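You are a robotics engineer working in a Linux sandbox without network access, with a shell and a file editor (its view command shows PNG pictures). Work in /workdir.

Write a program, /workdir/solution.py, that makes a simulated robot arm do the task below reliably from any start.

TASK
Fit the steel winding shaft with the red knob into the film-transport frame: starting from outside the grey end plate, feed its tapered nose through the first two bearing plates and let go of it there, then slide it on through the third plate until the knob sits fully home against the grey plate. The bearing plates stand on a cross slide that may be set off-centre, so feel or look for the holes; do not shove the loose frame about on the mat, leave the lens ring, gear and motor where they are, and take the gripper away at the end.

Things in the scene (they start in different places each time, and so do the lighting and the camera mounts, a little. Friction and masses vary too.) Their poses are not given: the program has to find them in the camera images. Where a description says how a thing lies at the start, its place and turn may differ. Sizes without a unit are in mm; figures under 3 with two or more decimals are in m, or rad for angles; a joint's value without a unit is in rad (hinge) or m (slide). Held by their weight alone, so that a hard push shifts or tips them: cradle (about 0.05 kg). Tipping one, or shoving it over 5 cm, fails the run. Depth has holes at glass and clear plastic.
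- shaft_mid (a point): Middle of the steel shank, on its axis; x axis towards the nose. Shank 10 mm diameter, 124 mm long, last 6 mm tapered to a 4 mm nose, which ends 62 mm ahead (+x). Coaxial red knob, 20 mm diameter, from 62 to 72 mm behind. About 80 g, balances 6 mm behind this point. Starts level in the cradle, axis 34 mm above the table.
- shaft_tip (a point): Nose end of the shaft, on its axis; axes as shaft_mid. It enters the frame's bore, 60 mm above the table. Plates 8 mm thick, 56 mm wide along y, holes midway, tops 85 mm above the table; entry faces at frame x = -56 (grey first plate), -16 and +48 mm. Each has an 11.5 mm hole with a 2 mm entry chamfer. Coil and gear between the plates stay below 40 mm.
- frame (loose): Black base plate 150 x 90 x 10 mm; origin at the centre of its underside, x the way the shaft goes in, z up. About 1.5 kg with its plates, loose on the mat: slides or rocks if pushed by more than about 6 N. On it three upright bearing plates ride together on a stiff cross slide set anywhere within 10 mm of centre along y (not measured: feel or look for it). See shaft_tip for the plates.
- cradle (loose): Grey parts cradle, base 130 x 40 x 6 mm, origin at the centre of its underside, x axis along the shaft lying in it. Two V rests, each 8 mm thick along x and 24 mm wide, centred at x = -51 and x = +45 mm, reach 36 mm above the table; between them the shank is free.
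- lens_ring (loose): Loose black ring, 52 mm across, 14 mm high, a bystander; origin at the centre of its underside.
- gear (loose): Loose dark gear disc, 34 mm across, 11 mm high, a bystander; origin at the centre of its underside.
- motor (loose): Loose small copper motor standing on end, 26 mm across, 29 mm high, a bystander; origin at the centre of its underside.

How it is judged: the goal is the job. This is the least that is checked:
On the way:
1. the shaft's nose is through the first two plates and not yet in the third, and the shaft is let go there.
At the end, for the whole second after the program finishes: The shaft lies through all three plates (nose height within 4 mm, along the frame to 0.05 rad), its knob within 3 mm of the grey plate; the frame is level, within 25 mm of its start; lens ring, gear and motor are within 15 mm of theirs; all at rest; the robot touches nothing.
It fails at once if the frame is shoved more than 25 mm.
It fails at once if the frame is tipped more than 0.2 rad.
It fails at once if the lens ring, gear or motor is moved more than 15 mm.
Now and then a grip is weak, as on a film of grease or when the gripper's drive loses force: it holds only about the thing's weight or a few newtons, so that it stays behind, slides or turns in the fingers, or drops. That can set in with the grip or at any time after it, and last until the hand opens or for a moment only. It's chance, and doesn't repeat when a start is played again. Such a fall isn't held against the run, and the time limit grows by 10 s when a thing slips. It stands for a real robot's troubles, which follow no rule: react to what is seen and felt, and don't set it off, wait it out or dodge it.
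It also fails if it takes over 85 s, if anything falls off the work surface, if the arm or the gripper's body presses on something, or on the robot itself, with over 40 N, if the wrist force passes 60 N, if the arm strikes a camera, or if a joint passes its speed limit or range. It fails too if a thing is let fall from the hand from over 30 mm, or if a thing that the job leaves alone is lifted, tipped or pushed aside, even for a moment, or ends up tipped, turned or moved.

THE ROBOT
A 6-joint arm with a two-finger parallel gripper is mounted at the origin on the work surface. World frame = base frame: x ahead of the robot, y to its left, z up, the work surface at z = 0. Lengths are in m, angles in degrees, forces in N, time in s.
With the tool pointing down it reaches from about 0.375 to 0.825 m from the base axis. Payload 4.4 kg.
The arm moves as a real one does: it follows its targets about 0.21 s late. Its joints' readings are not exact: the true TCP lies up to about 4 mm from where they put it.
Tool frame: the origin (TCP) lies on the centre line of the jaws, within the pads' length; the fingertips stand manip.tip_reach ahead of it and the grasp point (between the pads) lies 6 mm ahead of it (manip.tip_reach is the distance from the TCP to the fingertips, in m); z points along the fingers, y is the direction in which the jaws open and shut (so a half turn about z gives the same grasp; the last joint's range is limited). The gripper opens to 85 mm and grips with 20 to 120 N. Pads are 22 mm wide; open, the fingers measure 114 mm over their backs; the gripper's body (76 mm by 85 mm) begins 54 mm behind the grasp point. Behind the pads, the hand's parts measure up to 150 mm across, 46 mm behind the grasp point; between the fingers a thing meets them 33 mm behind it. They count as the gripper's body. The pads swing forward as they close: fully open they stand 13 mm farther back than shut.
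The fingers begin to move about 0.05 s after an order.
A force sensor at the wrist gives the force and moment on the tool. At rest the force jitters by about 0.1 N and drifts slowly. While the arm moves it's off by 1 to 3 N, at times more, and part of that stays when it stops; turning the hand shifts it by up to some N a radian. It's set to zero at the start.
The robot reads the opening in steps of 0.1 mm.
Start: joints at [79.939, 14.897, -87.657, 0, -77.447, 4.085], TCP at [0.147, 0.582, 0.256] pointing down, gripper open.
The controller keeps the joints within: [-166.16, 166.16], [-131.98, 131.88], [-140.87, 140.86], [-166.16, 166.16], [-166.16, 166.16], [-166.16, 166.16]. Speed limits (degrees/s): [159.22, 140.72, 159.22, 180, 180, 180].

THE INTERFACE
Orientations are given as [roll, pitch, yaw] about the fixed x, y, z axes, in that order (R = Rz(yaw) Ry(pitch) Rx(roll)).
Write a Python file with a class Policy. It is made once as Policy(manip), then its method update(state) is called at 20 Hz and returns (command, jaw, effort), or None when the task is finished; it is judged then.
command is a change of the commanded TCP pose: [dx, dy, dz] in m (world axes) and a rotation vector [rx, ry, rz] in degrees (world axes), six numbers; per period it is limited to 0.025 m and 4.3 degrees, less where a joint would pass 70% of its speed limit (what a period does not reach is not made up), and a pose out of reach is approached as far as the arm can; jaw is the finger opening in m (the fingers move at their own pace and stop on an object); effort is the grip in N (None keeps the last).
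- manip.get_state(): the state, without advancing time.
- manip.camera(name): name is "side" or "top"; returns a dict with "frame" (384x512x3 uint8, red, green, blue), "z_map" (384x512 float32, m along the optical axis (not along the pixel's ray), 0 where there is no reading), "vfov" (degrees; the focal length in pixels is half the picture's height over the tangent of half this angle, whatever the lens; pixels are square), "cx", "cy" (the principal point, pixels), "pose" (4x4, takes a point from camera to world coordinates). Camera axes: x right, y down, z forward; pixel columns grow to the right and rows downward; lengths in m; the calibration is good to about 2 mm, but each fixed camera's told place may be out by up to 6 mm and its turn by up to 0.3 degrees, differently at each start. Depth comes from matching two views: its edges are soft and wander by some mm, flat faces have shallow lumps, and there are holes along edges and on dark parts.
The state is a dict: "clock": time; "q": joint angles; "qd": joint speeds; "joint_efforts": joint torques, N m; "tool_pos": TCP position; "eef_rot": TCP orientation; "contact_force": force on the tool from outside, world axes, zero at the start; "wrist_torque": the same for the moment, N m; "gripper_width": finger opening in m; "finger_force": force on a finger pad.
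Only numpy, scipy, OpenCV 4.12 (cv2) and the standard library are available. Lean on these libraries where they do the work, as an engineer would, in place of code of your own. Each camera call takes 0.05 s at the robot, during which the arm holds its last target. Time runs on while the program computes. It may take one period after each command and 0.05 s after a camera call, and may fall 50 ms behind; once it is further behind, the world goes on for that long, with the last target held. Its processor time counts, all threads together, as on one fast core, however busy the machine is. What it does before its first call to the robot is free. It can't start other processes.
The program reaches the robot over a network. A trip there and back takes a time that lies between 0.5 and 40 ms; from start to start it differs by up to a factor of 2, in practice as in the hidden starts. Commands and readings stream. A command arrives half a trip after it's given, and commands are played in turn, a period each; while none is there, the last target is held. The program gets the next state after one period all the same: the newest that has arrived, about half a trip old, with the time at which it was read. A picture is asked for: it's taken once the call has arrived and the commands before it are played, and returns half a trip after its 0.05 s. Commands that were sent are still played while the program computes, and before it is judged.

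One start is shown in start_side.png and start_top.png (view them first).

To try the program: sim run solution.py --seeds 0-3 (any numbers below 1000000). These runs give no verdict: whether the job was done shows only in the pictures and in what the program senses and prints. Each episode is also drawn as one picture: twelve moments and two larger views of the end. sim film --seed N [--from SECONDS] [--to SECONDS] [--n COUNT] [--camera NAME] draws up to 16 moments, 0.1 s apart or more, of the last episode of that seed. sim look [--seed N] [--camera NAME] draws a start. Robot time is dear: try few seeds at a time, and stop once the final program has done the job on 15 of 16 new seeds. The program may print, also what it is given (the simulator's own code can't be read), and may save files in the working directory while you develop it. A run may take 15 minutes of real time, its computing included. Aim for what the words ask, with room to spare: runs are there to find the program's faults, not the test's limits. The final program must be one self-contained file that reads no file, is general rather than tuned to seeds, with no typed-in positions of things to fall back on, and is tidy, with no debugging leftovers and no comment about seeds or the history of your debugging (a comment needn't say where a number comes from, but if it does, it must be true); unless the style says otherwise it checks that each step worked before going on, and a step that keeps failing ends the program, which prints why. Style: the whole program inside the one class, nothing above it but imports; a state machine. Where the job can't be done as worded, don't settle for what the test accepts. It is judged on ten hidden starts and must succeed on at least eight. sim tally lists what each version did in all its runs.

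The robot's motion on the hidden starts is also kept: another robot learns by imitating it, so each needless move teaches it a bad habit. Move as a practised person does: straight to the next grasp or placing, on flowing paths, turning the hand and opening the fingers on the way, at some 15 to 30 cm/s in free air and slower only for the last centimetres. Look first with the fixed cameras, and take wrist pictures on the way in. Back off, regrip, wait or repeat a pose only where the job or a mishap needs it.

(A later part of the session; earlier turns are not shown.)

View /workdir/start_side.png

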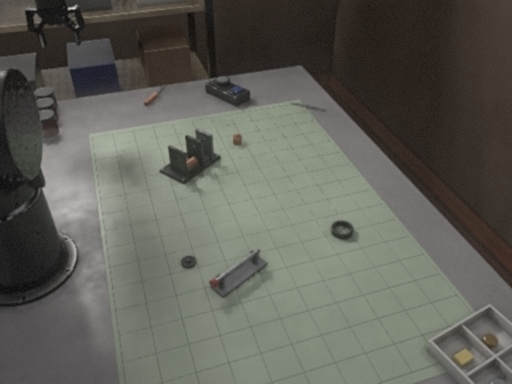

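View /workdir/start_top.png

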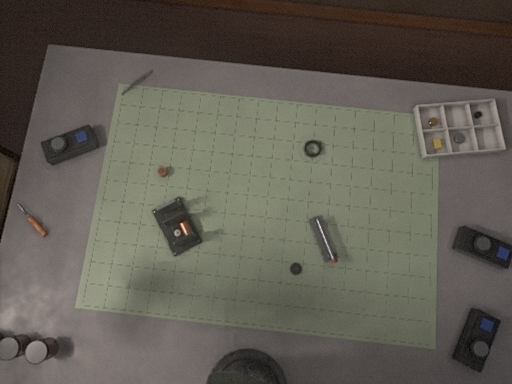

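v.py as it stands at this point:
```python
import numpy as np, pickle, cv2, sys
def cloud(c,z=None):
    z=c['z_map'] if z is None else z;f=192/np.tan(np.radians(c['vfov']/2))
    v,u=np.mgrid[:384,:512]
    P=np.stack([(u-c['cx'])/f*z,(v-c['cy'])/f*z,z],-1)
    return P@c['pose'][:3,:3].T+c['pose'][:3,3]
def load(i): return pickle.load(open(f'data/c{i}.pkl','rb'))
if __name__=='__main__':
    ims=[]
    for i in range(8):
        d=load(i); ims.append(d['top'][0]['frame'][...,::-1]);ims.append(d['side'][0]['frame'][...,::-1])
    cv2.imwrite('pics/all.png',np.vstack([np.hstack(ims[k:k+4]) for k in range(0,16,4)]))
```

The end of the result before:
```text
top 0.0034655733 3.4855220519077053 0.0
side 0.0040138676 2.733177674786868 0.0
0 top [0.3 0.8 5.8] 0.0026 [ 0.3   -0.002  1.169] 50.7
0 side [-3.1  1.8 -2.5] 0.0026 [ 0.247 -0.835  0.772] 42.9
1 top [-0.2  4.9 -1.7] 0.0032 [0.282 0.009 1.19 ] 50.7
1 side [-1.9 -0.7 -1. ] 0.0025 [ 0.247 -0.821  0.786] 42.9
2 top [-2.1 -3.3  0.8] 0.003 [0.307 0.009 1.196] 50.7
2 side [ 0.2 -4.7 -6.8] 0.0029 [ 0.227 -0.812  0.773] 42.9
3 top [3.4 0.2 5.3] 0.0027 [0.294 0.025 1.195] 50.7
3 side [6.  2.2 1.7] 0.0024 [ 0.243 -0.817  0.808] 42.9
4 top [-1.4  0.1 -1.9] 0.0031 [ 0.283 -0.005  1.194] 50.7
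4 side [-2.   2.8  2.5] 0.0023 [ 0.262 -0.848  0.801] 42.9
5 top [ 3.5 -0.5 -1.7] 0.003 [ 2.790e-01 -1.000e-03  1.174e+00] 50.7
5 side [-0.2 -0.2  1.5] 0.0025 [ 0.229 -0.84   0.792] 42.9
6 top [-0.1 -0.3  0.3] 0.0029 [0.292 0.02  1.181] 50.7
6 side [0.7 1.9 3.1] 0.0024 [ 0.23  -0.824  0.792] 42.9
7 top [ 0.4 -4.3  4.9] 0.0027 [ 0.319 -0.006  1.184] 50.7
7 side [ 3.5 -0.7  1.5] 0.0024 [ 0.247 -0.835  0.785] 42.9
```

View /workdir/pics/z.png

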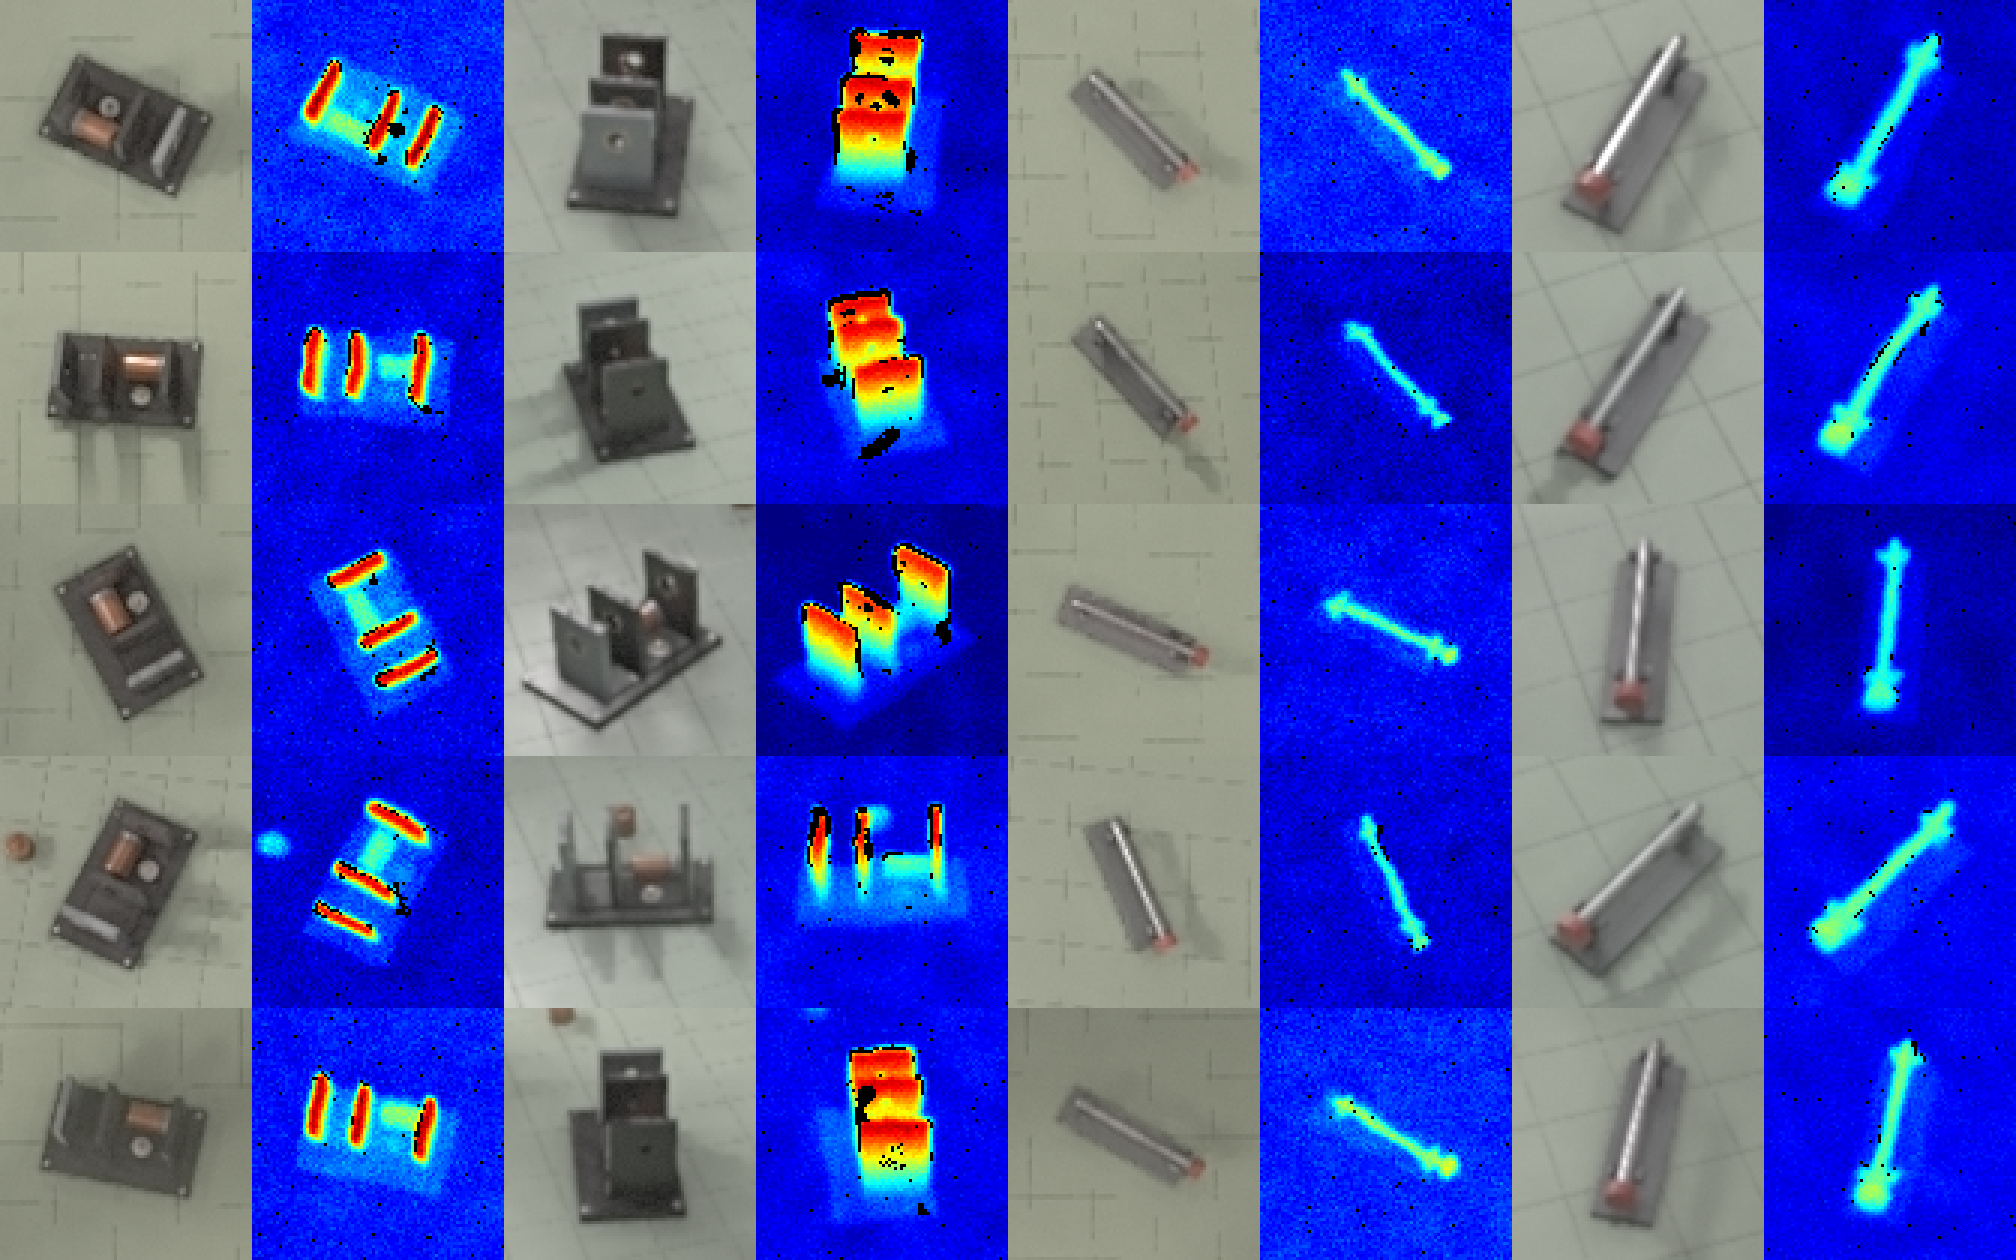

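```bash
cd /workdir; cat > per.py <<'E'
import numpy as np, cv2
from scipy import ndimage, optimize
from scipy.spatial.transform import Rotation
class Per:
    PLATE_X=(-0.056,-0.016,0.048)
    def make_view(self, shots, pose=None):
        first=shots[0]
        z=np.stack([s['z_map'] for s in shots])
        z=z.sum(0)/np.maximum((z>0).sum(0),1)
        f=0.5*z.shape[0]/np.tan(np.radians(first['vfov']/2))
        v,u=np.indices(z.shape,dtype=np.float32)
        local=np.stack([(u-first['cx'])/f*z,(v-first['cy'])/f*z,z],-1).astype(np.float32)
        if pose is None: pose=self.level(first['pose'],local[::4,::4][z[::4,::4]>0])
        xyz=cv2.transform(local,pose[:3]); xyz[z==0]=np.nan
        rgb=np.mean([s['frame'] for s in shots],0,dtype=np.float32)
        return dict(pose=pose,f=f,c=np.array([first['cx'],first['cy']]),xyz=xyz,rgb=rgb)
    def level(self,pose,local):
        p=local@pose[:3,:3].T+pose[:3,3]
        r=np.hypot(p[:,0],p[:,1])
        p=p[(abs(p[:,2])<.02)&(r>.25)&(r<.85)&(p[:,0]>.25)]
        A=np.c_[p[:,:2]-pose[:2,3],np.ones(len(p))]
        keep=np.ones(len(p),bool)
        for _ in range(3):
            w=np.linalg.lstsq(A[keep],p[keep,2],rcond=None)[0]
            keep=abs(A@w-p[:,2])<.005
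        out=pose.copy()
        out[:3,:3]=Rotation.from_rotvec([-w[1],w[0],0]).as_matrix()@pose[:3,:3]
        out[2,3]-=w[2]
        return out
    def project(self,view,p):
        q=(p-view['pose'][:3,3])@view['pose'][:3,:3]
        return q[...,:2]/q[...,2:]*view['f']+view['c']
    def rz(self,a):
        c,s=np.cos(a),np.sin(a); return np.array([[c,-s,0],[s,c,0],[0,0,1.]])
    def rough_frame(self,view):
        xyz=view['xyz']; h=xyz[...,2]
        tall=(h>.06)&(h<.1)&(np.hypot(xyz[...,0],xyz[...,1])>.22)
        n,lab=cv2.connectedComponents(cv2.dilate(tall.astype(np.uint8),np.ones((23,23),np.uint8)))
        best=None
        for k in range(1,n):
            p=xyz[tall&(lab==k)][:,:2].astype(float)
            if not 60<len(p)<1500: continue
            (cx,cy),(a,b),ang=cv2.minAreaRect(p.astype(np.float32))
            ang=np.radians(ang+(90 if b>a else 0))
            def res(x):
                q=(p-x[:2])@self.rz(x[2])[:2,:2]
                dx=abs(q[:,:1]-np.array(self.PLATE_X)-.004).min(1)
                return np.r_[dx,np.maximum(abs(q[:,1])-.022,0)]
            for yaw in(ang,ang+np.pi):
                r=optimize.least_squares(res,[cx,cy,yaw],loss='soft_l1',f_scale=.004,x_scale=[1,1,20],max_nfev=15)
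                cost=r.cost/len(p)+((max(a,b)-.114)**2+(min(a,b)-.058)**2)*.02
                if best is None or cost<best[0]: best=(cost,r.x)
        return best
    def frame_boxes(self,slide):
        return [np.array([[-.075,-slide-.045,0],[.075,-slide+.045,.01]])]+[np.array([[x,-.028,.01],[x+.008,.028,.085]]) for x in self.PLATE_X]
    def frame_edges(self,eye,slide):
        boxes=self.frame_boxes(slide); P=[];T=[];B=[]
        for k,b in enumerate(boxes):
            for ax in range(3):
                i,j=(ax+1)%3,(ax+2)%3
                t=np.arange(b[0,ax]+.003,b[1,ax]-.002,.003)
                for a in b[:,i]:
                    for c in b[:,j]:
                        p=np.zeros((len(t),3));p[:,ax]=t;p[:,i]=a;p[:,j]=c
                        P.append(p);T.append(np.tile(np.eye(3)[ax],(len(t),1)));B.append(np.full(len(t),k==0))
        P,T,B=map(np.concatenate,(P,T,B))
        vis=np.ones(len(P),bool); d=eye-P
        for b in boxes:
            t0=(b[0]+1e-4-P)/d;t1=(b[1]-1e-4-P)/d
            near=np.minimum(t0,t1).max(1);far=np.maximum(t0,t1).min(1)
            vis&=~((near<far)&(far>0))
        return P[vis],T[vis],B[vis]
    def fit_frame(self,views,x0):
        # x: yaw, slide, then xy per view
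        G=[]
        for v in views:
            g=np.sqrt(v['rgb'].mean(2))
            G.append([cv2.Scharr(g,cv2.CV_32F,1,0)/32,cv2.Scharr(g,cv2.CV_32F,0,1)/32])
        def prep(k,xy,yaw,slide):
            v=views[k];R=self.rz(yaw);o=np.r_[xy,0]
            P,T,B=self.frame_edges((v['pose'][:3,3]-o)@R,slide)
            P[B,1]+=slide
            W=P@R.T+o
            t=self.project(v,W+.001*T@R.T)-self.project(v,W); l=np.linalg.norm(t,axis=1); 
            return P,B,np.c_[-t[:,1],t[:,0]]/l[:,None],l/l.max()
        def score(k,e,xy,yaw,slide,z=0):
            P,B,n,w=e
            xy=np.atleast_2d(xy)
            Q=P.copy();Q[B,1]-=slide
            W=(Q@self.rz(yaw).T)[None]+np.c_[xy,np.full(len(xy),z)][:,None]
            uv=self.project(views[k],W)
            co=[uv[...,1],uv[...,0]]
            g=ndimage.map_coordinates(G[k][0],co,order=1)*n[:,0]+ndimage.map_coordinates(G[k][1],co,order=1)*n[:,1]
            return (np.sqrt(g*g+.01)*w).sum(1)
        grid=np.stack(np.meshgrid(*[np.arange(-4,5)*.002]*2),-1).reshape(-1,2)
        e=prep(0,x0[:2],x0[2],0)
        side=self.rz(x0[2])[:2,1]
        best=(-1,)
        for dy in np.radians([-3,-1.5,0,1.5,3]):
            for s in np.arange(-.01,.0101,.002):
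                g=grid[np.abs(grid).max(1)<.0045]
                sc=score(0,e,x0[:2]+g,x0[2]+dy,s); i=sc.argmax()
                if sc[i]>best[0]: best=(sc[i],x0[:2]+g[i],x0[2]+dy,s)
        _,xy,yaw,s=best
        e=[prep(k,xy,yaw,s) for k in range(2)]
        g=np.stack(np.meshgrid(*[np.arange(-8,9)*.002]*2),-1).reshape(-1,2)
        xy2=xy+g[score(1,e[1],xy+g,yaw,s).argmax()]
        x=np.r_[yaw,s,xy,xy2]; sc=np.array([.01,.001,.001,.001,.001,.001])
        def cost(d):
            y=x+d*sc
            return -sum(score(k,e[k],y[2+2*k:4+2*k],y[0],y[1])[0] for k in range(2))
        r=optimize.minimize(cost,np.zeros(6),method='L-BFGS-B',options=dict(eps=.05,maxiter=25))
        y=x+r.x*sc
        self.single=[]
        for k in range(2):
            c=lambda d:-score(k,e[k],y[2+2*k:4+2*k]+d[2:]*.001,y[0]+d[0]*.01,y[1]+d[1]*.001)[0]
            self.single.append(optimize.minimize(c,np.zeros(4),method='Nelder-Mead',options=dict(initial_simplex=np.r_[np.zeros((1,4)),np.eye(4)],xatol=.02)).x)
        return y,e
E
cat > t1.py <<'E'
from v import load
from per import *
import time
p=Per();rows=[]
for i in range(8):
    d=load(i);t=time.time()
    V=[p.make_view(d[n][:2]) for n in('top','side')];t1=time.time()
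    c,x=p.rough_frame(V[0]);t2=time.time()
    y,e=p.fit_frame(V,x);t3=time.time()
    print(i,'%.1e'%c,(x[:2]*1000).round(1),np.degrees([x[2],y[0]]).round(2),(y[1:]*1000).round(1),np.round([t1-t,t2-t1,t3-t2],2),np.round(p.single,1).tolist(),'r',np.hypot(*(y[2:4]-.155*p.rz(y[0])[:2,0])).round(3))
    r=[]
    for k in range(2):
        P,B,_,_=e[k];Q=P.copy();Q[B,1]-=y[1];uv=p.project(V[k],Q@p.rz(y[0]).T+np.r_[y[2+2*k:4+2*k],0])
        u,v=uv.mean(0).astype(int)-40
        im=cv2.resize((255*(V[k]['rgb'][v:v+80,u:u+80,::-1]/255)**.6).astype(np.uint8),None,fx=6,fy=6,interpolation=cv2.INTER_CUBIC)
        for a in((uv-[u,v]+.5)*6-.5).round().astype(int): cv2.circle(im,tuple(a),1,(0,0,255),-1)
        r.append(im)
    rows.append(np.hstack(r))
cv2.imwrite('pics/z.png',np.vstack([np.hstack(rows[k:k+2]) for k in range(0,8,2)]))
E
OMP_NUM_THREADS=1 python3 t1.py
```

View /workdir/pics/z.png

```text
0 4.8e-06 [558.9  51.4] [63.88 63.94] [  6.9 557.3  54.1 555.5  55.4] [0.07 0.08 0.65] [[-0.8, -0.5, 0.5, -0.1], [0.7, 0.2, -0.2, 0.0]] r 0.497
1 6.2e-06 [602. 194.] [263.8  262.69] [ -3.2 600.2 195.3 605.7 189.1] [0.05 0.06 0.6 ] [[1.1, 0.5, 0.7, 0.0], [-1.1, 0.1, 0.3, 0.0]] r 0.711
2 4.2e-06 [434.1 118. ] [29.3  30.04] [ -9.4 434.5 117.3 436.  126.2] [0.03 0.06 0.66] [[0.6, 1.4, -0.6, 1.1], [-0.7, -1.0, 0.1, -0.8]] r 0.303
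3 4.3e-06 [552.5  76.2] [80.93 79.63] [  0.8 552.   78.1 549.9  81.7] [0.02 0.02 0.63] [[0.2, 1.1, -1.0, 0.2], [-0.1, -0.1, 0.1, 0.1]] r 0.529
4 6.0e-06 [526.3 222.4] [85.87 84.35] [  1.3 526.1 224.3 523.2 218.3] [0.02 0.04 0.51] [[-0.3, -0.1, 0.1, 0.0], [0.4, 0.1, 0.0, 0.0]] r 0.516
5 4.8e-06 [473.3 201.6] [340.46 341.91] [ -2.5 471.3 202.2 473.6 207.1] [0.02 0.04 0.47] [[-0.3, 0.3, 0.1, 0.2], [0.7, 0.1, -0.1, 0.1]] r 0.409
6 6.2e-06 [557.3  69.4] [14.41 14.85] [-10.4 557.5  69.3 556.8  69.6] [0.02 0.02 0.4 ] [[0.5, 0.6, -0.2, 0.4], [-0.6, -1.0, -0.1, -0.8]] r 0.409
7 5.1e-06 [539.2 114.5] [259.24 258.76] [ 10.5 539.1 114.8 544.6 117.9] [0.02 0.04 0.42] [[1.1, -0.6, -0.4, 0.1], [-0.7, 0.4, 0.2, 0.0]] r 0.629
```

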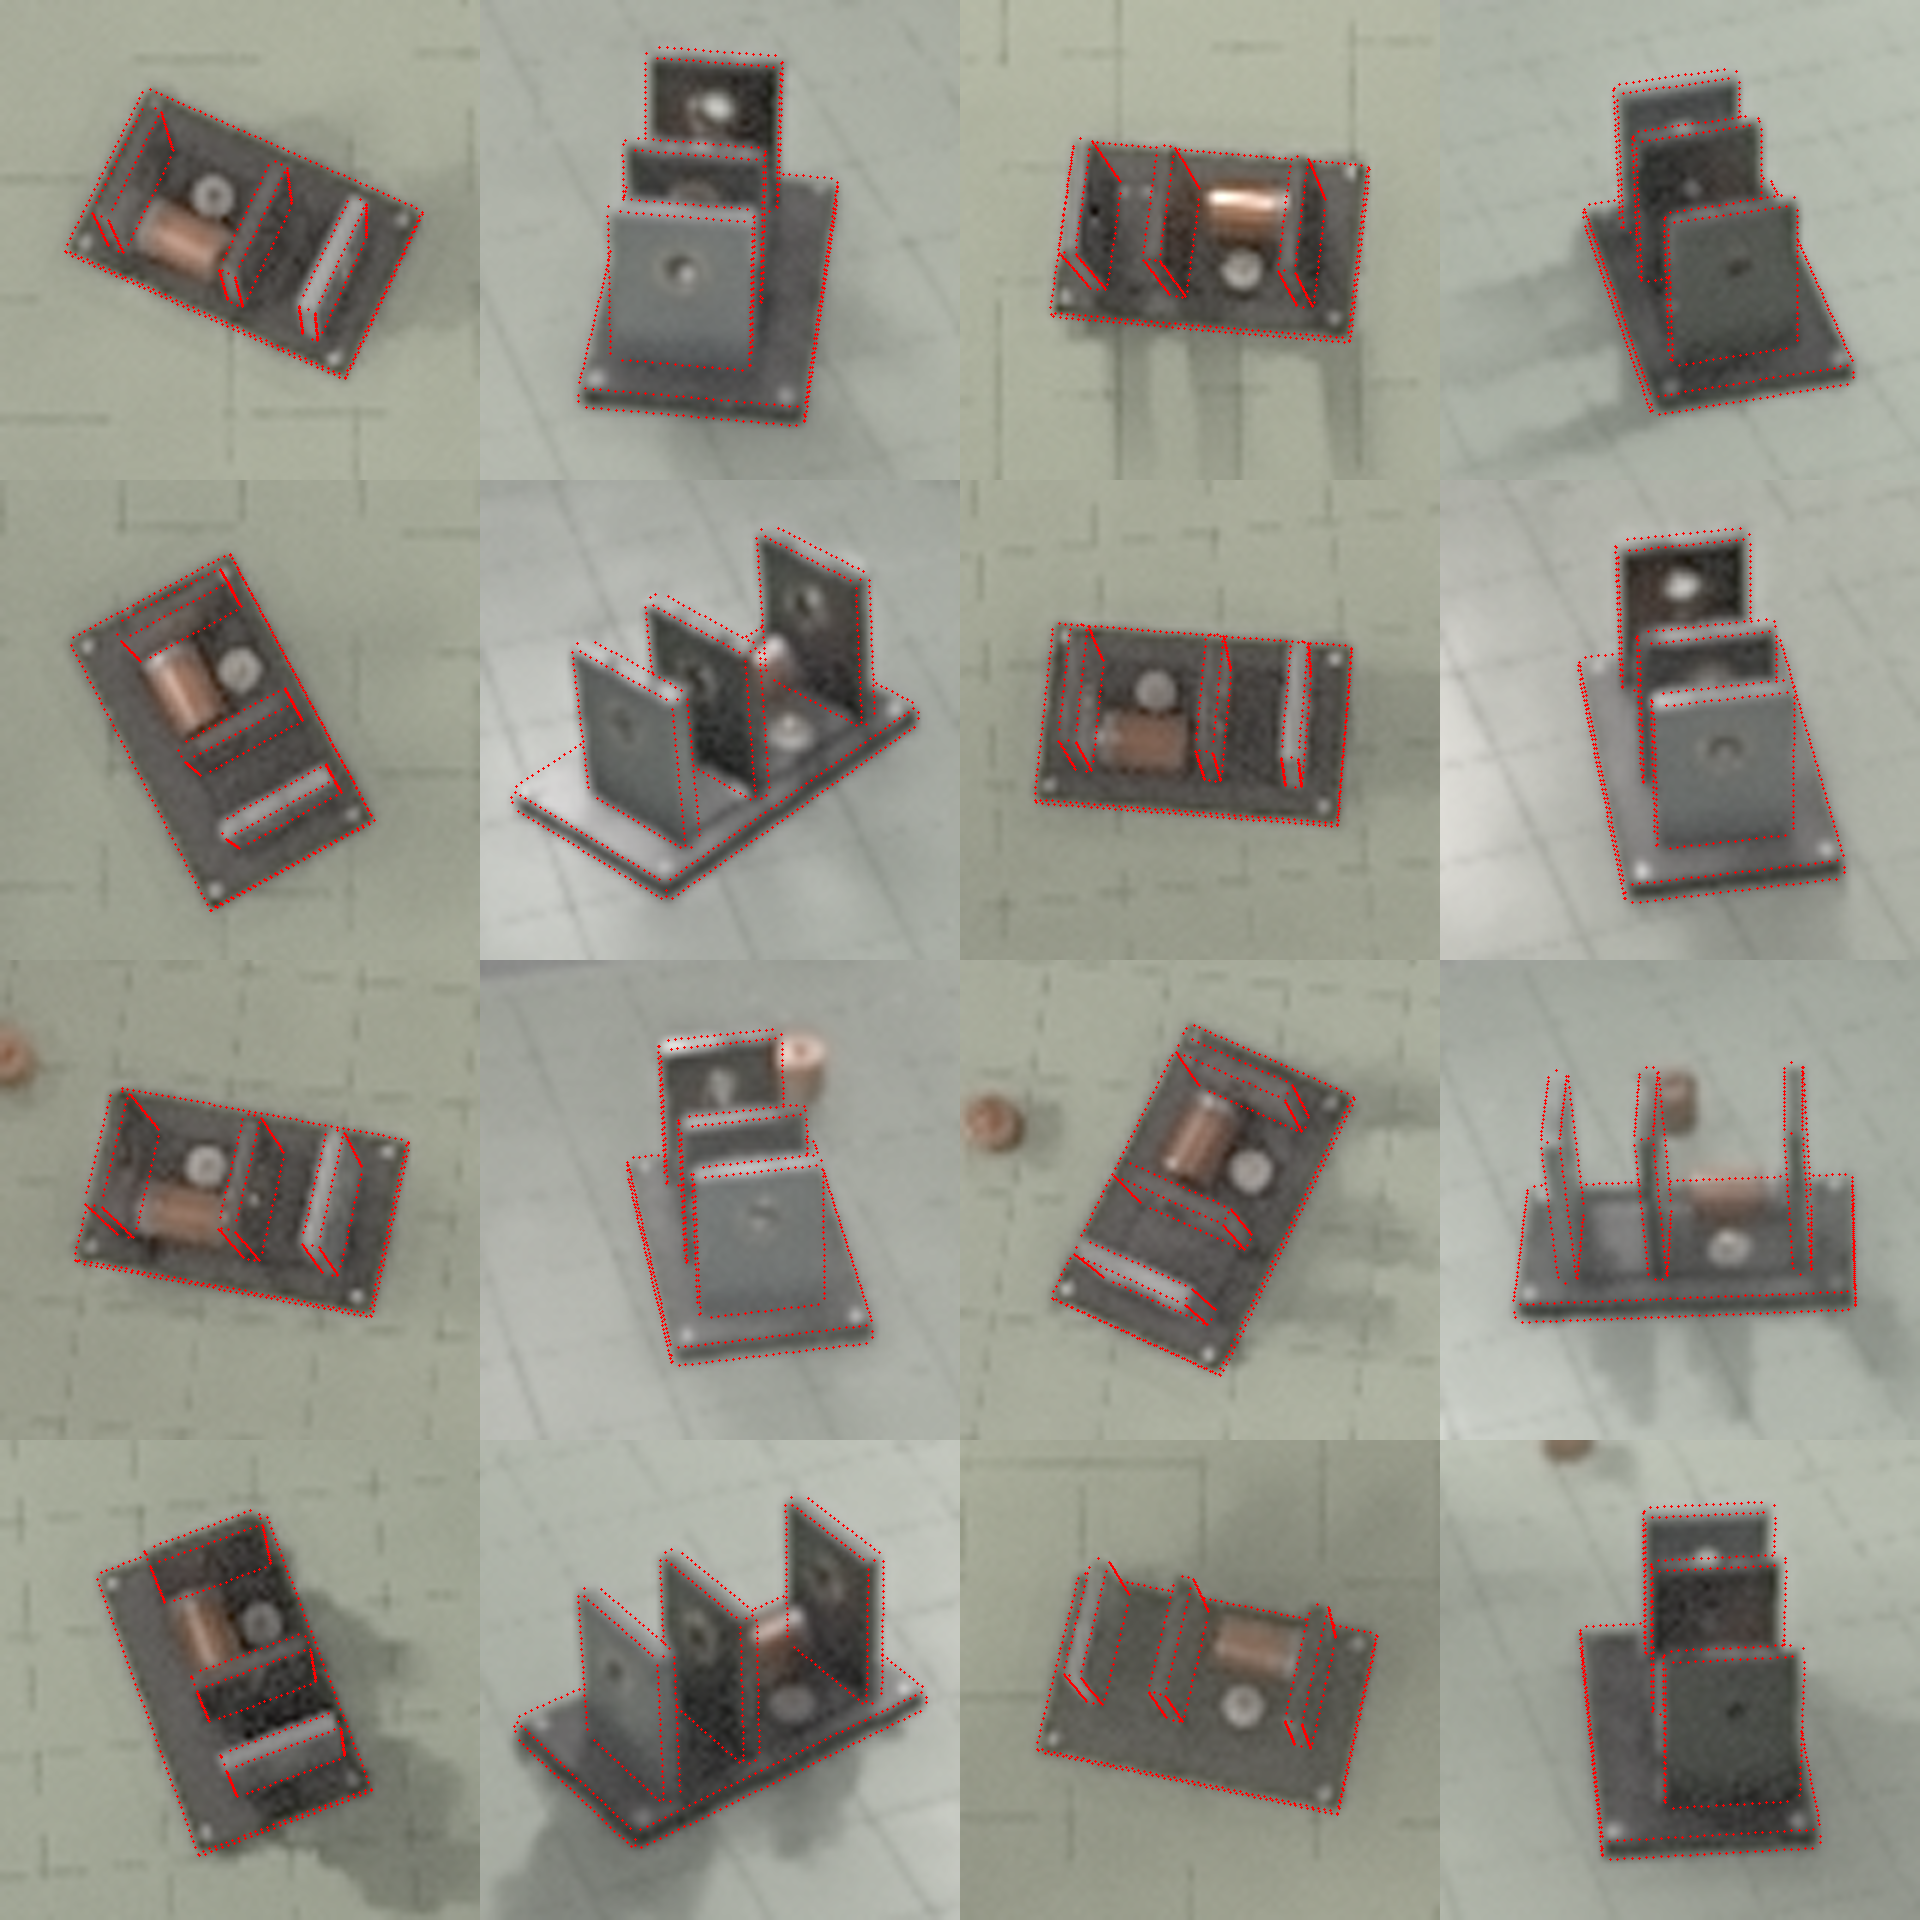

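```bash
cd /workdir; cat > per2.py <<'E'
from per import *
class Per2(Per):
    SS=6
    def frame_faces(self,view,x):
        R=self.rz(x[2]);o=np.r_[x[:2],0]
        eye=(view['pose'][:3,3]-o)@R
        base,*plates=self.frame_boxes(x[3])
        order=sorted(range(3),key=lambda k:-abs(plates[k][:,0].mean()-eye[0]))
        faces=[];ids=[]
        for k,b in [(0,base)]+[(k+1,plates[k]) for k in order]:
            for ax in range(3):
                if b[0,ax]<=eye[ax]<=b[1,ax]: continue
                q=np.empty((4,3));q[:,ax]=b[int(eye[ax]>b[1,ax]),ax]
                q[:,(ax+1)%3]=b[[0,1,1,0],(ax+1)%3];q[:,(ax+2)%3]=b[[0,0,1,1],(ax+2)%3]
                faces.append(q);ids.append(1+3*k+ax)
        return ids,self.project(view,np.array(faces)@R.T+o)
    def paint(self,view,x,corner,size,shade):
        ids,polys=self.frame_faces(view,x)
        im=np.full((size[1]*self.SS,size[0]*self.SS),shade[0],np.uint8)
        for i,p in zip(ids,np.rint(((polys-corner+.5)*self.SS-.5)*16).astype(np.int32)):
            cv2.fillConvexPoly(im,p,int(shade[i]),shift=4)
        return im
    def fit_view(self,view,x,sched=(2.5,2.5,2,1.5,1,.5,.5,.5,.5),slide_w=0):
        x=np.array(x,float)
        pts=self.frame_faces(view,x)[1].reshape(-1,2)
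        corner=np.maximum(pts.min(0).astype(int)-9,0)
        im=view['rgb'][corner[1]:int(pts[:,1].max())+10,corner[0]:int(pts[:,0].max())+10].mean(2)
        size=im.shape[::-1]
        cell=(np.arange(im.size).reshape(im.shape).repeat(self.SS,0).repeat(self.SS,1)*13)
        steps=np.array([.001,.001,.015,.001]); w=np.ones(im.size)
        for sg in sched:
            blur=lambda a,s=np.hypot(sg,self.PSF):cv2.GaussianBlur(a,(0,0),s)
            obs=blur(im,sg).ravel()
            lab=self.paint(view,x,corner,size,np.arange(13))
            cover=blur(np.bincount((cell+lab).ravel(),minlength=im.size*13).reshape(*im.shape,13).astype(np.float32)/self.SS**2).reshape(-1,13)
            near=cv2.dilate((cover[:,0]<.7).reshape(im.shape).astype(np.uint8),np.ones((7,7),np.uint8)).ravel()
            for _ in range(2):
                W=cover*(w*near)[:,None]
                shade=np.linalg.solve(W.T@cover+.3*np.eye(13),W.T@obs+.3*np.median(obs[cover[:,0]<.5]))
                res=obs-cover@shade
                w=1/(1+(res/(self.C*sg**.5))**2)
            shade=np.clip(shade,0,255)
            draw=lambda y:blur(cv2.resize(self.paint(view,y,corner,size,shade).astype(np.float32),size,interpolation=cv2.INTER_AREA)).ravel()
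            J=np.stack([(draw(x+d)-draw(x-d))/2 for d in np.diag(steps)],1)
            A=np.c_[J,cover];W=A*(w*near)[:,None]
            H=W.T@A+np.eye(17)*np.r_[[20]*4,[.3]*13]
            x+=steps*np.clip(1.3*np.linalg.solve(H,W.T@res)[:4],-3,3)
        info=np.linalg.inv(np.linalg.inv(H)[:4,:4])
        self.dbg=(im,res.reshape(im.shape))
        return x,info,np.mean(w[near>0])
    PSF=.6;C=12
E
cat > t2.py <<'E'
from v import load
from per2 import *
import time,sys
np.set_printoptions(suppress=True,linewidth=200)
p=Per2();rows=[];p.PSF=float(sys.argv[1]);p.C=float(sys.argv[2]);D=[]
for i in range(8):
    d=load(i)
    V=[p.make_view(d[n][:2]) for n in('top','side')]
    c,x=p.rough_frame(V[0]);t=time.time();r=[]
    a,Ia,qa=p.fit_view(V[0],np.r_[x,0]);r.append(p.dbg)
    b,Ib,qb=p.fit_view(V[1],a);r.append(p.dbg)
    S=[1000,1000,57.3,1000];D.append((a-b)*S)
    if len(sys.argv)>3:print(i,(a*S).round(1),(b*S).round(1),round(time.time()-t,2),round(qa,2),round(qb,2),(np.sqrt(np.diag(np.linalg.inv(Ia)))*10).round(2),(np.sqrt(np.diag(np.linalg.inv(Ib)))*10).round(2))
    rows.append(np.hstack([cv2.resize(np.clip(z,0,255).astype(np.uint8),(240,240)) for im,res in r for z in(im,128+3*res)]))
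print(sys.argv[1:],np.sqrt(np.mean(np.square(D),0)).round(2),np.mean(D,0).round(2))
cv2.imwrite('pics/z.png',np.vstack([np.hstack(rows[k:k+2]) for k in range(0,8,2)]))
E
export OMP_NUM_THREADS=1; for a in ".4 12" ".9 12" ".6 6" ".6 25" ".6 12 v"; do python3 t2.py $a; done
cat > t3.py <<'E'
from v import load
from per import *
p=Per()
for i in range(8):
  d=load(i)
  for n in('top','side'):
    v=p.make_view(d[n][:2]);c=v['rgb'];red=(c[...,0]-c[...,1])/(c.sum(2)+30)
    N,lab,st,ce=cv2.connectedComponentsWithStats(((red>.1)&(abs(v['xyz'][...,2]-.03)<.04)).astype(np.uint8))
    for k in range(1,N):
        if st[k,4]>6:
            m=lab==k;q=np.nanmedian(v['xyz'][m],0)
            if q[0]>.3 and abs(q[1])<.5: print(i,n,st[k,4],c[m].mean(0).round(),red[m].max().round(2),q.round(3))
E
python3 t3.py
```

View /workdir/pics/z.png

```text
['.4', '12'] [2.57 5.46 0.48 3.28] [-1.39  1.77  0.24 -0.14]
['.9', '12'] [2.77 5.48 0.57 3.34] [-1.79  0.9   0.4  -0.33]
['.6', '6'] [2.62 5.47 0.53 3.14] [-1.54  2.25  0.37 -0.05]
['.6', '25'] [2.67 5.73 0.33 3.29] [-1.3   1.46  0.15 -0.36]
0 [557.9  53.2  63.8   6.1] [556.9  54.1  63.7   6.8] 0.25 0.65 0.64 [0.28 0.14 0.11 0.34] [0.1  0.1  0.1  0.16]
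1 [599.2 195.1 263.9  -2.4] [604.6 187.3 263.3  -2.5] 0.24 0.59 0.69 [0.3  0.13 0.14 0.35] [0.1  0.15 0.1  0.15]
2 [433.2 118.3  30.2  -7.3] [436.5 124.8  29.4  -0.5] 0.27 0.69 0.5 [0.19 0.33 0.13 0.38] [0.07 0.19 0.13 0.34]
3 [549.7  77.9  80.2   2. ] [548.8  81.1  80.    3.1] 0.15 0.68 0.57 [0.46 0.13 0.13 0.47] [0.12 0.11 0.11 0.18]
4 [524.4 224.3  84.5   2.2] [523.6 218.6  84.4   1.3] 0.16 0.68 0.68 [0.39 0.12 0.15 0.39] [0.17 0.11 0.15 0.26]
5 [471.  200.6 341.9  -3.6] [473.4 202.7 342.2  -1.5] 0.17 0.64 0.55 [0.15 0.34 0.13 0.38] [0.16 0.46 0.15 0.51]
6 [553.   66.7  16.5  -8.6] [553.8  57.5  15.5 -13.9] 0.2 0.5 0.51 [0.23 0.38 0.19 0.47] [0.09 0.23 0.12 0.28]
7 [538.4 114.4 259.4   8.3] [540.8 114.6 259.2   7.4] 0.19 0.72 0.59 [0.38 0.16 0.18 0.42] [0.15 0.21 0.13 0.2 ]
['.6', '12', 'v'] [2.63 5.44 0.52 3.24] [-1.46  1.21  0.31 -0.44]
0 top 103 [97. 67. 52.] 0.16 [0.553 0.077 0.031]
0 top 49 [106.  72.  54.] 0.19 [0.545 0.382 0.022]
0 top 24 [120.  81.  72.] 0.16 [ 0.469 -0.386  0.036]
0 side 9 [75. 53. 40.] 0.12 [0.538 0.376 0.018]
0 side 62 [89. 56. 54.] 0.19 [ 0.468 -0.392  0.038]
1 top 17 [82. 56. 40.] 0.15 [0.626 0.175 0.018]
1 top 76 [75. 49. 35.] 0.19 [0.606 0.179 0.03 ]
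1 top 37 [102.  70.  52.] 0.18 [0.481 0.348 0.025]
1 top 18 [93. 60. 50.] 0.17 [ 0.44  -0.374  0.032]
1 side 12 [74. 52. 40.] 0.13 [0.487 0.338 0.022]
1 side 93 [92. 56. 54.] 0.21 [ 0.443 -0.382  0.037]
2 top 37 [106.  73.  55.] 0.19 [0.603 0.329 0.023]
2 top 108 [86. 58. 46.] 0.24 [0.444 0.137 0.033]
2 top 25 [99. 64. 56.] 0.17 [ 0.37  -0.292  0.034]
2 side 9 [70. 50. 38.] 0.12 [0.604 0.324 0.018]
2 side 58 [88. 57. 56.] 0.18 [ 0.37  -0.287  0.038]
3 top 20 [95. 64. 56.] 0.15 [ 0.575 -0.291  0.033]
3 top 45 [96. 66. 50.] 0.21 [0.573 0.372 0.022]
3 top 78 [66. 44. 34.] 0.15 [0.541 0.1   0.033]
3 side 11 [73. 52. 40.] 0.12 [0.569 0.366 0.018]
3 side 47 [81. 52. 49.] 0.18 [ 0.573 -0.292  0.037]
4 top 34 [99. 69. 51.] 0.19 [0.587 0.348 0.024]
4 top 65 [83. 58. 44.] 0.14 [0.514 0.246 0.034]
4 top 25 [96. 63. 56.] 0.17 [ 0.498 -0.199  0.032]
4 side 26 [94. 65. 62.] 0.14 [ 0.498 -0.21   0.039]
5 top 30 [99. 68. 51.] 0.16 [0.495 0.31  0.026]
5 top 87 [76. 52. 42.] 0.17 [0.492 0.205 0.035]
5 top 26 [110.  73.  66.] 0.16 [ 0.473 -0.389  0.033]
5 side 54 [92. 60. 56.] 0.19 [ 0.473 -0.389  0.038]
6 top 35 [67. 45. 34.] 0.15 [0.575 0.084 0.038]
6 top 10 [74. 52. 40.] 0.13 [0.572 0.096 0.03 ]
6 top 28 [87. 57. 52.] 0.16 [ 0.474 -0.394  0.036]
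6 top 21 [110.  74.  54.] 0.19 [0.502 0.349 0.023]
6 side 12 [52. 35. 28.] 0.13 [0.581 0.081 0.032]
6 side 47 [75. 48. 46.] 0.19 [ 0.474 -0.405  0.039]
7 top 15 [87. 63. 48.] 0.12 [0.548 0.094 0.037]
7 top 25 [117.  84.  63.] 0.13 [0.533 0.357 0.025]
7 top 16 [91. 62. 53.] 0.14 [ 0.432 -0.326  0.04 ]
7 side 52 [84. 54. 53.] 0.18 [ 0.435 -0.33   0.038]
```

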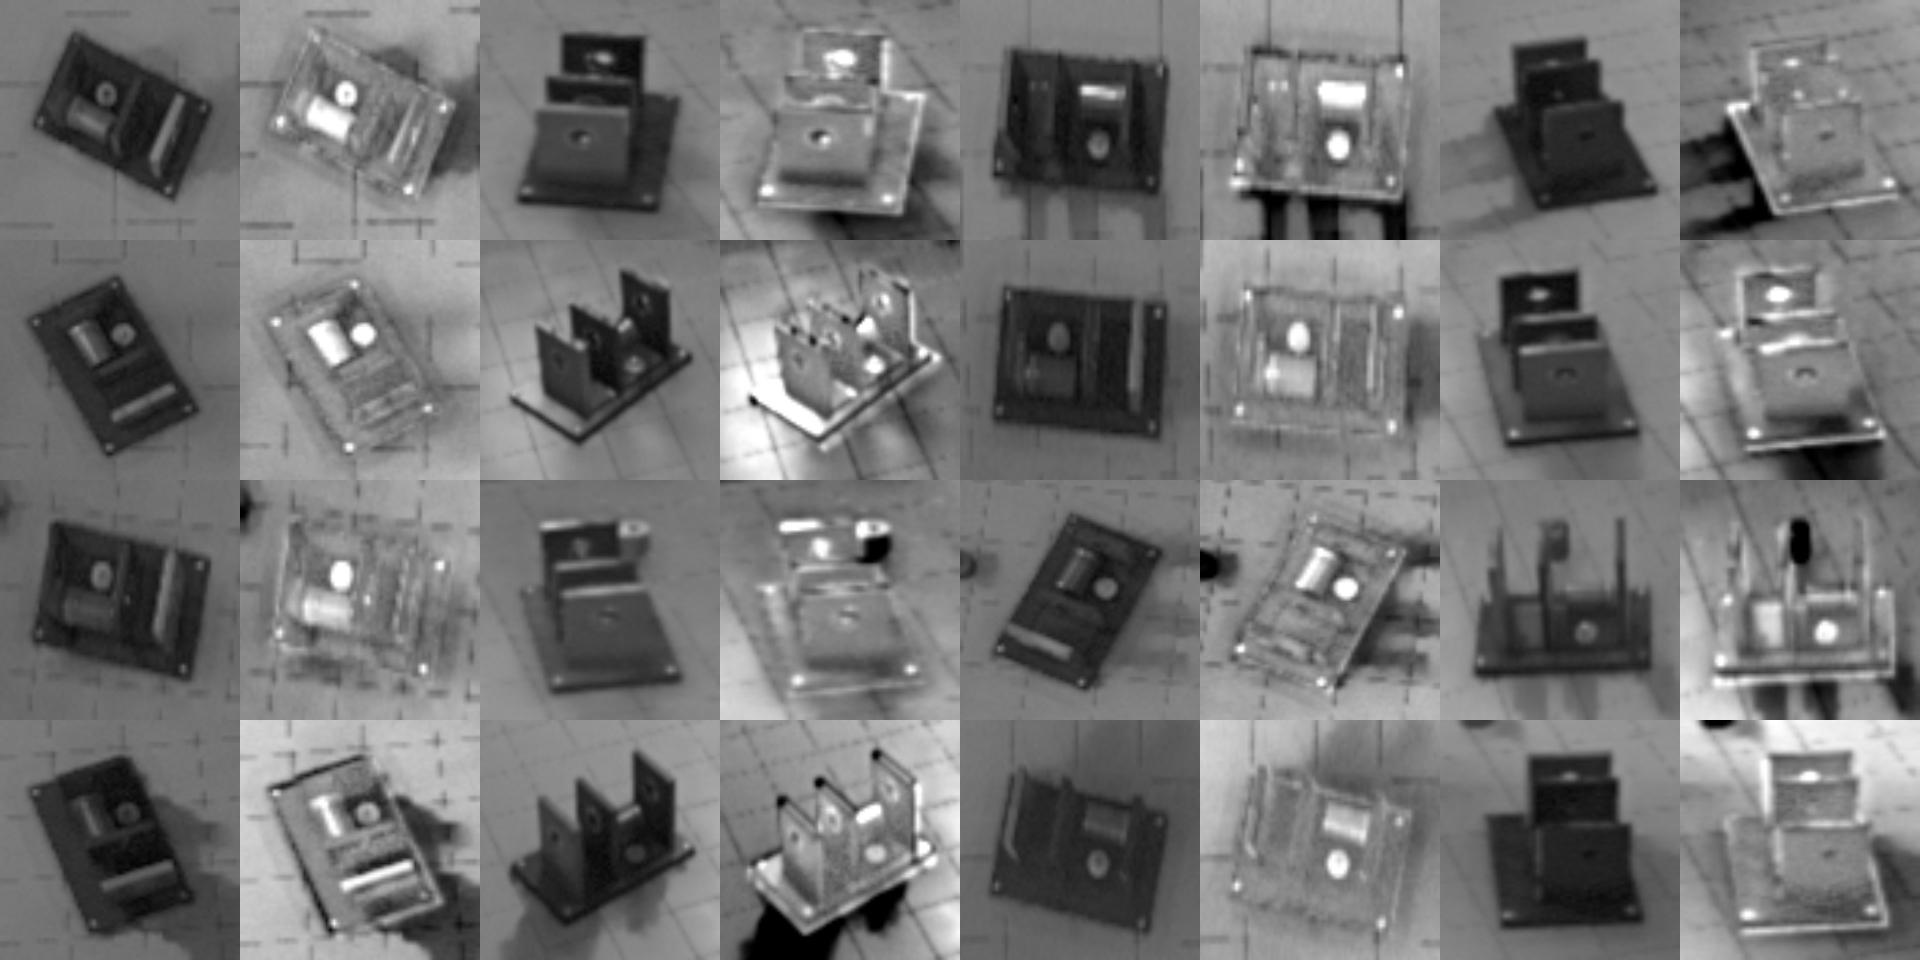

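```bash
cd /workdir; python3 - <<'E'
s=open('per2.py').read()
s=s.replace("sched=(2.5,2.5,2,1.5,1,.5,.5,.5,.5)","sched=(.5,)*5")
s=s.replace("size=im.shape[::-1]","size=im.shape[::-1]; im=100*(im/np.median(im))**self.G")
s=s.replace("blur=lambda a,s=np.hypot(sg,self.PSF):cv2.GaussianBlur(a,(0,0),s)","blur=lambda a,s=np.hypot(sg,self.PSF):cv2.GaussianBlur(a,(0,0),s)-cv2.GaussianBlur(a,(0,0),np.hypot(s,self.HP))")
s=s.replace("near=cv2.dilate((cover[:,0]<.7).reshape(im.shape).astype(np.uint8),np.ones((7,7),np.uint8)).ravel()","near=np.ones(im.size)")
s=s.replace("shade=np.linalg.solve(W.T@cover+.3*np.eye(13),W.T@obs+.3*np.median(obs[cover[:,0]<.5]))","shade=np.linalg.solve(W.T@cover+.02*np.eye(13),W.T@obs)")
s=s.replace("shade=np.clip(shade,0,255)","shade=np.clip(shade+128,0,255)").replace("[.3]*13","[.02]*13").replace("[20]*4","[5]*4")
open('per2.py','w').write(s)
E
cat > t2.py <<'E'
from v import load
from per2 import *
import time,sys,itertools
np.set_printoptions(suppress=True,linewidth=200)
p=Per2();I=[]
for i in range(8):
    d=load(i)
    V=[p.make_view(d[n][:2]) for n in('top','side')]
    c,x=p.rough_frame(V[0]);y,_=p.fit_frame(V,x);I.append((V,y))
for p.PSF,p.C,p.HP,p.G in itertools.product((.5,.8),(3,8),(1,2),(1,2)):
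  D=[];Q=[];Y=[]
  for V,y in I:
    a,Ia,qa=p.fit_view(V[0],np.r_[y[2:4],y[:2]])
    b,Ib,qb=p.fit_view(V[1],np.r_[y[4:6],y[:2]])
    S=[1000,1000,57.3,1000];D.append((a-b)*S);Q.append([qa,qb]);Y.append(((a+b)/2)[2]*57.3)
  print(p.PSF,p.C,p.HP,p.G,np.sqrt(np.mean(np.square(D),0)).round(2),np.mean(Q,0).round(3),np.array(D)[:,2].round(1),np.round(Y,1))
E
python3 t2.py
```

```text
0.5 3 1 1 [3.09 4.76 0.42 1.02] [0.707 0.765] [-0.5 -0.1  0.3 -0.1 -0.4 -0.3  0.2  0.9] [ 63.6 263.3  30.   79.7  84.6 341.8  14.8 259. ]
0.5 3 1 2 [2.99 4.89 0.41 0.75] [0.588 0.658] [-0.4 -0.1  0.3 -0.2 -0.4 -0.5  0.3  0.8] [ 63.5 263.2  30.1  79.7  84.7 341.7  14.8 258.9]
0.5 3 2 1 [3.05 4.87 0.4  0.66] [0.58  0.613] [-0.3 -0.   0.3  0.1 -0.5 -0.4  0.2  0.8] [ 63.5 263.2  30.   79.7  84.6 341.8  14.8 258.9]
0.5 3 2 2 [2.93 5.01 0.36 0.6 ] [0.444 0.482] [-0.2 -0.1  0.3 -0.1 -0.5 -0.5  0.4  0.5] [ 63.5 263.1  30.   79.7  84.7 341.7  14.8 258.9]
0.5 8 1 1 [2.9  4.8  0.43 1.2 ] [0.894 0.923] [-0.4 -0.   0.2 -0.2 -0.5 -0.3  0.2  0.9] [ 63.5 263.3  30.1  79.7  84.6 341.8  14.8 259. ]
0.5 8 1 2 [2.88 5.07 0.42 0.82] [0.826 0.87 ] [-0.4  0.   0.2 -0.2 -0.6 -0.5  0.2  0.7] [ 63.5 263.3  30.   79.7  84.7 341.8  14.8 259.1]
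0.5 8 2 1 [2.82 4.75 0.43 0.97] [0.813 0.837] [-0.5 -0.1  0.3  0.  -0.6 -0.3  0.4  0.7] [ 63.5 263.3  30.1  79.8  84.7 341.8  14.8 259.1]
0.5 8 2 2 [2.82 5.03 0.4  0.58] [0.71  0.741] [-0.4 -0.   0.4 -0.1 -0.6 -0.6  0.1  0.5] [ 63.4 263.3  30.1  79.7  84.7 341.7  14.8 259.1]
0.8 3 1 1 [3.08 4.83 0.45 1.22] [0.704 0.773] [-0.4 -0.2  0.3 -0.1 -0.6 -0.2  0.3  0.9] [ 63.5 263.4  30.   79.8  84.7 341.8  14.7 259.1]
0.8 3 1 2 [3.07 5.17 0.45 0.79] [0.585 0.665] [-0.4 -0.   0.4  0.1 -0.7 -0.3  0.2  0.9] [ 63.6 263.3  30.1  79.7  84.6 341.7  14.7 259.1]
0.8 3 2 1 [3.12 4.94 0.38 0.91] [0.579 0.619] [-0.4 -0.1  0.3 -0.  -0.5 -0.3  0.3  0.7] [ 63.5 263.3  30.1  79.8  84.6 341.8  14.7 259. ]
0.8 3 2 2 [2.9  5.28 0.35 0.92] [0.442 0.486] [-0.2 -0.2  0.2  0.1 -0.5 -0.2  0.4  0.6] [ 63.5 263.3  30.   79.8  84.6 341.6  14.8 259. ]
0.8 8 1 1 [2.92 4.87 0.43 1.22] [0.892 0.928] [-0.4 -0.1  0.3 -0.1 -0.7 -0.2  0.2  0.7] [ 63.5 263.4  30.1  79.8  84.7 341.8  14.8 259.1]
0.8 8 1 2 [2.89 5.24 0.41 0.8 ] [0.825 0.873] [-0.3  0.1  0.3  0.  -0.6 -0.4  0.   0.7] [ 63.5 263.3  30.   79.8  84.7 341.8  14.8 259.1]
0.8 8 2 1 [2.91 4.93 0.42 0.9 ] [0.811 0.842] [-0.5 -0.1  0.3 -0.1 -0.7 -0.2  0.4  0.6] [ 63.4 263.4  30.1  79.9  84.7 341.7  14.8 259.1]
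0.8 8 2 2 [2.89 5.28 0.37 0.88] [0.708 0.744] [-0.3  0.   0.4  0.1 -0.6 -0.5  0.2  0.5] [ 63.5 263.4  30.1  79.8  84.7 341.7  14.9 259.1]
```

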